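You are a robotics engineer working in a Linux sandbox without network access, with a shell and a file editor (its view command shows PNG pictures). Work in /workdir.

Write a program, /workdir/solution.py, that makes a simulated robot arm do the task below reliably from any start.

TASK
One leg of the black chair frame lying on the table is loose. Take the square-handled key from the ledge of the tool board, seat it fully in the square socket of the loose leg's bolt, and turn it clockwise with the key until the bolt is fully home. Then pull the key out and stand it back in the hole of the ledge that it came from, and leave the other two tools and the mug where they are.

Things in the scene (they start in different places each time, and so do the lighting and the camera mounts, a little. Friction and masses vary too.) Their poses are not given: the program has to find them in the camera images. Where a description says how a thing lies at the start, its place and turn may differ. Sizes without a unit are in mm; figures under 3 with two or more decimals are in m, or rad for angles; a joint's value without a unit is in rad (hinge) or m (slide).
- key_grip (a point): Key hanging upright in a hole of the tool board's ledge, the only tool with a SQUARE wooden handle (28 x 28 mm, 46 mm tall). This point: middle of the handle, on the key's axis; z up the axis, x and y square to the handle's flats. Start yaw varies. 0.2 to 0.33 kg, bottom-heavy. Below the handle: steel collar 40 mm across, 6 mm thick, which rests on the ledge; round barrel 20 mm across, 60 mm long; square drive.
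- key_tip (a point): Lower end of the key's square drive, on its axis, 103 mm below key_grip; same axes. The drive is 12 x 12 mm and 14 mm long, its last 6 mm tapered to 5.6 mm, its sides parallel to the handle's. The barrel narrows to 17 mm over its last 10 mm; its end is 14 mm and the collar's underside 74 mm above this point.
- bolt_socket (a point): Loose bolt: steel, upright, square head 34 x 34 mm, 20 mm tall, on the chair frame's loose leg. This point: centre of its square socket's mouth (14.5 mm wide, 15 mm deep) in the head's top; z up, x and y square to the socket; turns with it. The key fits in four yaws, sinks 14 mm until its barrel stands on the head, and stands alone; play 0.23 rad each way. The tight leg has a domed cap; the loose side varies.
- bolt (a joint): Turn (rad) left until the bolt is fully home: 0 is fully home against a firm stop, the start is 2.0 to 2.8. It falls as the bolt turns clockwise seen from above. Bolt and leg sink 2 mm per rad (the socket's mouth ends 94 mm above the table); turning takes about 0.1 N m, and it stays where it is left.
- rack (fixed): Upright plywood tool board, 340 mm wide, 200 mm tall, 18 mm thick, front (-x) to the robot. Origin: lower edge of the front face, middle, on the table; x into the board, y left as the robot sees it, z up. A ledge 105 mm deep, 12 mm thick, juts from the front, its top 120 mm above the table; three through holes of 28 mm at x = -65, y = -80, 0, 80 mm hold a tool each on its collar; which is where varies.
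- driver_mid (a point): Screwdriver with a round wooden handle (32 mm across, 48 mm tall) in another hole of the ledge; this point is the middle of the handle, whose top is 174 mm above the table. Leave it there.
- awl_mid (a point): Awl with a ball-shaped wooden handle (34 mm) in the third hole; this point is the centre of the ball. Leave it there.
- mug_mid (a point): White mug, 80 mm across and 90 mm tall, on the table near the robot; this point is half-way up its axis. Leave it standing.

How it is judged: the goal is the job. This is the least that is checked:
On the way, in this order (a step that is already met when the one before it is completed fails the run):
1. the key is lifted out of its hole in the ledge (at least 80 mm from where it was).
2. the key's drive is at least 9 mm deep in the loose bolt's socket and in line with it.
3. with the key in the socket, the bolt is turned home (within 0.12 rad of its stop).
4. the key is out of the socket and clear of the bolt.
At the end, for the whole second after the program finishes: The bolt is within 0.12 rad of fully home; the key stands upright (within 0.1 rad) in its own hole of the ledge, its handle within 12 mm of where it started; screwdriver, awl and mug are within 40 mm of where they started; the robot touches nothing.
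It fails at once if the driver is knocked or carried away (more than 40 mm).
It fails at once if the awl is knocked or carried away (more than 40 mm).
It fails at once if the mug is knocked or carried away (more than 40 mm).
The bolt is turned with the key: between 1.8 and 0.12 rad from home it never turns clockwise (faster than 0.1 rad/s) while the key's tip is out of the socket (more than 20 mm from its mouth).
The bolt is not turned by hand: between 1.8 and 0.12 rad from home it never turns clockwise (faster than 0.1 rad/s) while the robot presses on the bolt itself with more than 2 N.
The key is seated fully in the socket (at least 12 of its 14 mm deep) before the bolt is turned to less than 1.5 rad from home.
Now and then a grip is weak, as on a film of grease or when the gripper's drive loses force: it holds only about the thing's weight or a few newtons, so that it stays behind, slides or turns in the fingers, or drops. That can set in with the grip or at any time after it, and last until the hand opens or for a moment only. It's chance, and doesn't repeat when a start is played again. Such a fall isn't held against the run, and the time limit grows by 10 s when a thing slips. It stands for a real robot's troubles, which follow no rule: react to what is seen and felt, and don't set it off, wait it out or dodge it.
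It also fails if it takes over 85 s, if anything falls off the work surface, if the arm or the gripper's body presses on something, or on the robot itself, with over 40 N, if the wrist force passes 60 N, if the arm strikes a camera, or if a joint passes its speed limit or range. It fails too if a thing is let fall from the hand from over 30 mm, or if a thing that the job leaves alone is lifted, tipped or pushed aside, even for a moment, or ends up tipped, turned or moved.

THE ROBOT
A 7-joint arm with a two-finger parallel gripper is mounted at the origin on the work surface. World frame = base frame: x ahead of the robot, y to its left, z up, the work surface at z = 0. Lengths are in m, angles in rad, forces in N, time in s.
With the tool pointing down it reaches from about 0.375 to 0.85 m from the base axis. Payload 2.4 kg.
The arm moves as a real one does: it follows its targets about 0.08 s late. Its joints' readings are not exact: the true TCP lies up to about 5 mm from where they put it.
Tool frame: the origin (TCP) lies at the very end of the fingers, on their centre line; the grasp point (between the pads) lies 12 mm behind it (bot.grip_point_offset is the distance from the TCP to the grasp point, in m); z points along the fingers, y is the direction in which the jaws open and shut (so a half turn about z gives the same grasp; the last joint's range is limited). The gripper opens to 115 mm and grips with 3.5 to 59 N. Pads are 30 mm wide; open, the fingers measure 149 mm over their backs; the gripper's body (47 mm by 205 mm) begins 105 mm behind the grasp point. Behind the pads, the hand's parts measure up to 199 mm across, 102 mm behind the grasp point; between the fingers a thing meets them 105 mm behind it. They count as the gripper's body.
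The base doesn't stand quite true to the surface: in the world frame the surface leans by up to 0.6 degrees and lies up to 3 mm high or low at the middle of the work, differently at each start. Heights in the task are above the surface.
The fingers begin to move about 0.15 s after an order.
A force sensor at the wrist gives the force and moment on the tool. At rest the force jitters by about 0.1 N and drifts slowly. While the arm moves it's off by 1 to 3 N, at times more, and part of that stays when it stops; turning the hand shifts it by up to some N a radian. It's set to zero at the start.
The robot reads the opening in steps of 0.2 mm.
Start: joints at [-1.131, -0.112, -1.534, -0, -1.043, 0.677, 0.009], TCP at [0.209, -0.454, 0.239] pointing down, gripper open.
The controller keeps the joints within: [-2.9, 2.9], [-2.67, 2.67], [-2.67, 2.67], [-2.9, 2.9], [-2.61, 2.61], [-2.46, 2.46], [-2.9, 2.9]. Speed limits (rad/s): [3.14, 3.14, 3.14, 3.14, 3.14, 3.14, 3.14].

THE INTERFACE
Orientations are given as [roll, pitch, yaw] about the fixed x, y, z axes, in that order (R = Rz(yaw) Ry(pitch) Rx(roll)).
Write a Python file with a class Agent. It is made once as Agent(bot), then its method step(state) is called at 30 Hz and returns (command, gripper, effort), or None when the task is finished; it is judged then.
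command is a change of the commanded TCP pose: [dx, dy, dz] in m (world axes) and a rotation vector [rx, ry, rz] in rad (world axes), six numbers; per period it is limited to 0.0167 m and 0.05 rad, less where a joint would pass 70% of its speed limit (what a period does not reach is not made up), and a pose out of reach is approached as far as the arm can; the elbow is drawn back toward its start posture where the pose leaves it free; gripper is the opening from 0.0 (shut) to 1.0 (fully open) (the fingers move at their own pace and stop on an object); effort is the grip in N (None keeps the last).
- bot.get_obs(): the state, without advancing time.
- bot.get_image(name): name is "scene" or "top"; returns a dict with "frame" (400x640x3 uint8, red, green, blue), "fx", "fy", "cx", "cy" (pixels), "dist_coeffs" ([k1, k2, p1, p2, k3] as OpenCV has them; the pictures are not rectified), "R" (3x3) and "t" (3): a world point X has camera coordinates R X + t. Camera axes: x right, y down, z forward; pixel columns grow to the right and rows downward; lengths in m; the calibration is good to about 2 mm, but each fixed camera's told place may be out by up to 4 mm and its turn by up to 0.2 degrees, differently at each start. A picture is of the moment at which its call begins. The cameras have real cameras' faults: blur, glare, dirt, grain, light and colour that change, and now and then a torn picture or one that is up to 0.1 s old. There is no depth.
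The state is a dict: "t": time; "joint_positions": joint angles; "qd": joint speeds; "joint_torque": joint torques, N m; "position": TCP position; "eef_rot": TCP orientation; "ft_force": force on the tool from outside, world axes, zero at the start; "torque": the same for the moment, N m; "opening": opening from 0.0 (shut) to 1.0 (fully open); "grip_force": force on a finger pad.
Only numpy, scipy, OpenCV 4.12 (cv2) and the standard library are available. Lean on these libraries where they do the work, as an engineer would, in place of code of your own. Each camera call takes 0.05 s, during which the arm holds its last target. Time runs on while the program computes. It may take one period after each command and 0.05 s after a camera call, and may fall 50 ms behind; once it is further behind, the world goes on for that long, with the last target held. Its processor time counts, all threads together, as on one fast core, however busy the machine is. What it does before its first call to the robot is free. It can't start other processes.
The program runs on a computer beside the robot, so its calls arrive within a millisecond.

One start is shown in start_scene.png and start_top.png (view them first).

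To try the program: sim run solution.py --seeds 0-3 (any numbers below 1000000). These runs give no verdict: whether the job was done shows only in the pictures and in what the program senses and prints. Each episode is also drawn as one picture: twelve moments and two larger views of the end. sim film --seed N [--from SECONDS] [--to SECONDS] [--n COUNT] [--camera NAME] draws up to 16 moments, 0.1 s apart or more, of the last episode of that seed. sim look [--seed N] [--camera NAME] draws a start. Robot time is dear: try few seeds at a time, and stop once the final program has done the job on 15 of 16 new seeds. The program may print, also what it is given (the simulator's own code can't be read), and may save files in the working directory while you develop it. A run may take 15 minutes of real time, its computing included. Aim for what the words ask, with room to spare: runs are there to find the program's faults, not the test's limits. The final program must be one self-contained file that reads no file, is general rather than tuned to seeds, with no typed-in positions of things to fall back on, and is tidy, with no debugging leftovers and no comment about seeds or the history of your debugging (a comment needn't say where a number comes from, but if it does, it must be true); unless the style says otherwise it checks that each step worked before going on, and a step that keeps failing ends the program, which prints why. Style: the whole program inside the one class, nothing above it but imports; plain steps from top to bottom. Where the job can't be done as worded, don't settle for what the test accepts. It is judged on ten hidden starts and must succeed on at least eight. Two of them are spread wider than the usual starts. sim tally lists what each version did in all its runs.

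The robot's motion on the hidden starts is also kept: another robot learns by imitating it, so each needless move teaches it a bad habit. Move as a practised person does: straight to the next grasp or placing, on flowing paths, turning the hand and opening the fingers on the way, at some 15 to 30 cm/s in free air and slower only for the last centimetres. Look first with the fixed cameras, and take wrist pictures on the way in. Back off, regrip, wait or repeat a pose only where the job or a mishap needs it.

View /workdir/start_scene.png

View /workdir/start_top.png

```bash
cd /workdir; ls -la; sim --help; sim run --help; sim film --help; sim look --help; nproc; python3 -V
```

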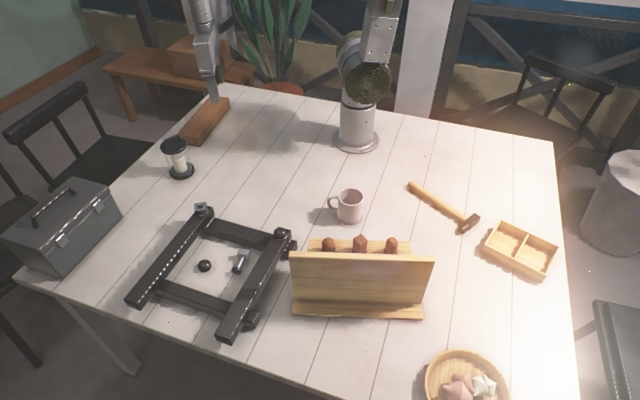

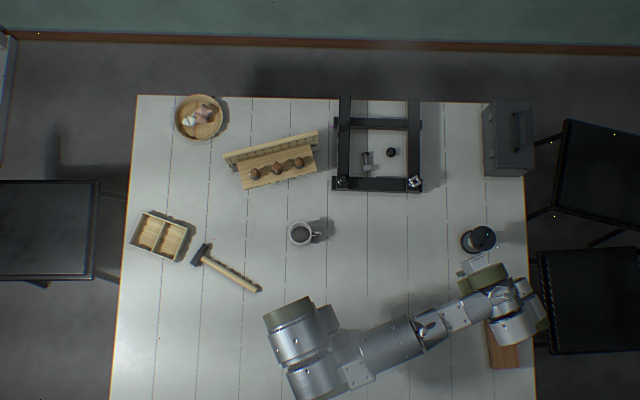

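```text
total 564
drwxr-xr-x  3 agent agent   4096 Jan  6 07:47 .
drwxr-xr-x 23 root  root    4096 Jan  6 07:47 ..
drwxr-xr-x  2 agent agent   4096 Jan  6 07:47 pics
-rw-r--r--  1 agent agent 279434 Jan  1  1970 start_scene.png
-rw-r--r--  1 agent agent 280222 Jan  1  1970 start_top.png
usage: sim [-h] {run,look,film,tally} ...

positional arguments:
  {run,look,film,tally}

options:
  -h, --help            show this help message and exit
usage: sim run [-h] [--seeds SEEDS] [--film] program

positional arguments:
  program

options:
  -h, --help     show this help message and exit
  --seeds SEEDS
  --film
usage: sim film [-h] [--seed SEED] [--from START] [--to STOP] [--n N]
                [--camera CAMERA]

options:
  -h, --help       show this help message and exit
  --seed SEED
  --from START
  --to STOP
  --n N
  --camera CAMERA
usage: sim look [-h] [--seed SEED] [--camera CAMERA]

options:
  -h, --help       show this help message and exit
  --seed SEED
  --camera CAMERA
4
Python 3.13.15
```

```bash
cd /workdir; mkdir -p data; cat > grab.py <<'E'
import numpy as np, pickle, time, os
class Agent:
    def __init__(s, bot):
        s.bot=bot
        d={'obs':bot.get_obs()}
        for n in ('scene','top'):
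            d[n]=[]
        for i in range(6):
            for n in ('scene','top'):
                d[n].append(bot.get_image(n))
        k=len(os.listdir('data'))
        pickle.dump(d,open('data/%d_%d.pkl'%(k,os.getpid()),'wb'))
        print(k,os.getpid(),d['obs'], bot.grip_point_offset, [a for a in dir(bot) if a[0]!='_'])
        for n in ('scene','top'):
            print({k:v for k,v in d[n][0].items() if k!='frame'})
    def step(s,st):
        return None
E
time sim run grab.py --seeds 0-1; ls -la data pics; sim look --seed 2; ls pics
```

```text
seed 0: ran (1.9 s)
  peaks (forces smoothed over 0.04 s; joint_speed as a share of its limit): {'wrist_N': 0.06, 'joint_speed': 0.0}
  printed:
    0 862 {'t': 0.0, 'joint_positions': array([-1.13115843e+00, -1.06417360e-01, -1.53372637e+00,  3.70947187e-05,
           -1.04572480e+00,  6.76884723e-01,  8.80887896e-03]), 'qd': array([-0.00254758, -0.0007891 , -0.0013159 ,  0.00051517,  0.00174722,
            0.00294794,  0.0004963 ]), 'joint_torque': array([-1.22036958e-01, -3.36834558e+01,  4.84433907e+01, -4.09730429e+00,
            2.89764398e+00,  4.58489100e-02,  5.75802891e-03]), 'position': array([ 0.20805211, -0.45264187,  0.23547869]), 'eef_rot': array([-3.14155602, -0.00832588,  2.00163065]), 'ft_force': array([0., 0., 0.]), 'torque': array([-0.00268271, -0.00173528, -0.00403522]), 'grip_force': 0.0, 'opening': 1.0007284079084287} 0.0115 ['MotionError', 'get_image', 'get_obs', 'grip_point_offset']
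    {'fx': 391.97, 'fy': 391.51, 'cx': 324.31, 'cy': 203.04, 'dist_coeffs': array([-5.293e-02,  5.821e-02,  7.000e-05,  2.400e-04, -1.911e-02]), 'R': array([[-0.34953408,  0.93685711,  0.01116639],
           [ 0.68896604,  0.26508814, -0.67457696],
           [-0.6349423 , -0.22809437, -0.73812007]]), 't': array([ 0.13798881, -0.2832493 ,  1.54666789])}
    {'fx': 509.6444444444445, 'fy': 509.28888888888895, 'cx': 318.7, 'cy': 203.67777777777778, 'dist_coeffs': array([0., 0., 0., 0., 0.]), 'R': array([[-0.01788911, -0.99981112, -0.00759658],
           [-0.97949393,  0.01904953, -0.20057109],
           [ 0.20067792,  0.00385276, -0.9796497 ]]), 't': array([0.03223836, 0.52406441, 1.80918686])}
seed 1: ran (1.9 s)
  peaks (forces smoothed over 0.04 s; joint_speed as a share of its limit): {'wrist_N': 1.17, 'joint_speed': 0.01}
  printed:
    1 863 {'t': 0.0, 'joint_positions': array([-1.13120807e+00, -1.06727768e-01, -1.54427385e+00, -1.35814706e-06,
           -1.04547137e+00,  6.76787632e-01,  8.79462796e-03]), 'qd': array([-0.00611606,  0.01963431, -0.02268293,  0.00313083, -0.00806431,
            0.00692695,  0.00129966]), 'joint_torque': array([ 2.23395337e-01, -3.34381450e+01,  3.90664884e+01, -3.89048309e+00,
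            2.76970662e+00,  8.57143090e-02,  5.77121744e-03]), 'position': array([ 0.2062434 , -0.44889738,  0.23005658]), 'eef_rot': array([-3.14143112, -0.01821171,  2.00158829]), 'ft_force': array([0., 0., 0.]), 'torque': array([ 0.00398199, -0.00911062,  0.00269547]), 'grip_force': 0.0, 'opening': 1.0007284079084287} 0.0115 ['MotionError', 'get_image', 'get_obs', 'grip_point_offset']
    {'fx': 391.97, 'fy': 391.51, 'cx': 324.31, 'cy': 203.04, 'dist_coeffs': array([-5.293e-02,  5.821e-02,  7.000e-05,  2.400e-04, -1.911e-02]), 'R': array([[-0.31281954,  0.94977595,  0.00834161],
           [ 0.68418957,  0.23141988, -0.69161367],
           [-0.65880844, -0.21064303, -0.72221946]]), 't': array([ 0.11051534, -0.28609787,  1.52451359])}
    {'fx': 509.6444444444445, 'fy': 509.28888888888895, 'cx': 318.7, 'cy': 203.67777777777778, 'dist_coeffs': array([0., 0., 0., 0., 0.]), 'R': array([[-3.35572320e-02, -9.99410646e-01, -7.23003062e-03],
           [-9.79775391e-01,  3.43240682e-02, -1.97134577e-01],
           [ 1.97266559e-01,  4.68515345e-04, -9.80349777e-01]]), 't': array([0.0553824 , 0.52156152, 1.83339205])}
2 run
data:
total 18024
drwxr-xr-x 2 agent agent    4096 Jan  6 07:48 .
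drwxr-xr-x 4 agent agent    4096 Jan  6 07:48 ..
-rw-r--r-- 1 agent agent 9220813 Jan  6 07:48 0_862.pkl
-rw-r--r-- 1 agent agent 9220813 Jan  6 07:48 1_863.pkl

pics:
total 8
drwxr-xr-x 2 agent agent 4096 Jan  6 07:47 .
drwxr-xr-x 4 agent agent 4096 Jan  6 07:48 ..
picture: /workdir/pics/look_1.png
look_1.png

real	0m5.863s
user	0m0.021s
sys	0m0.007s
```

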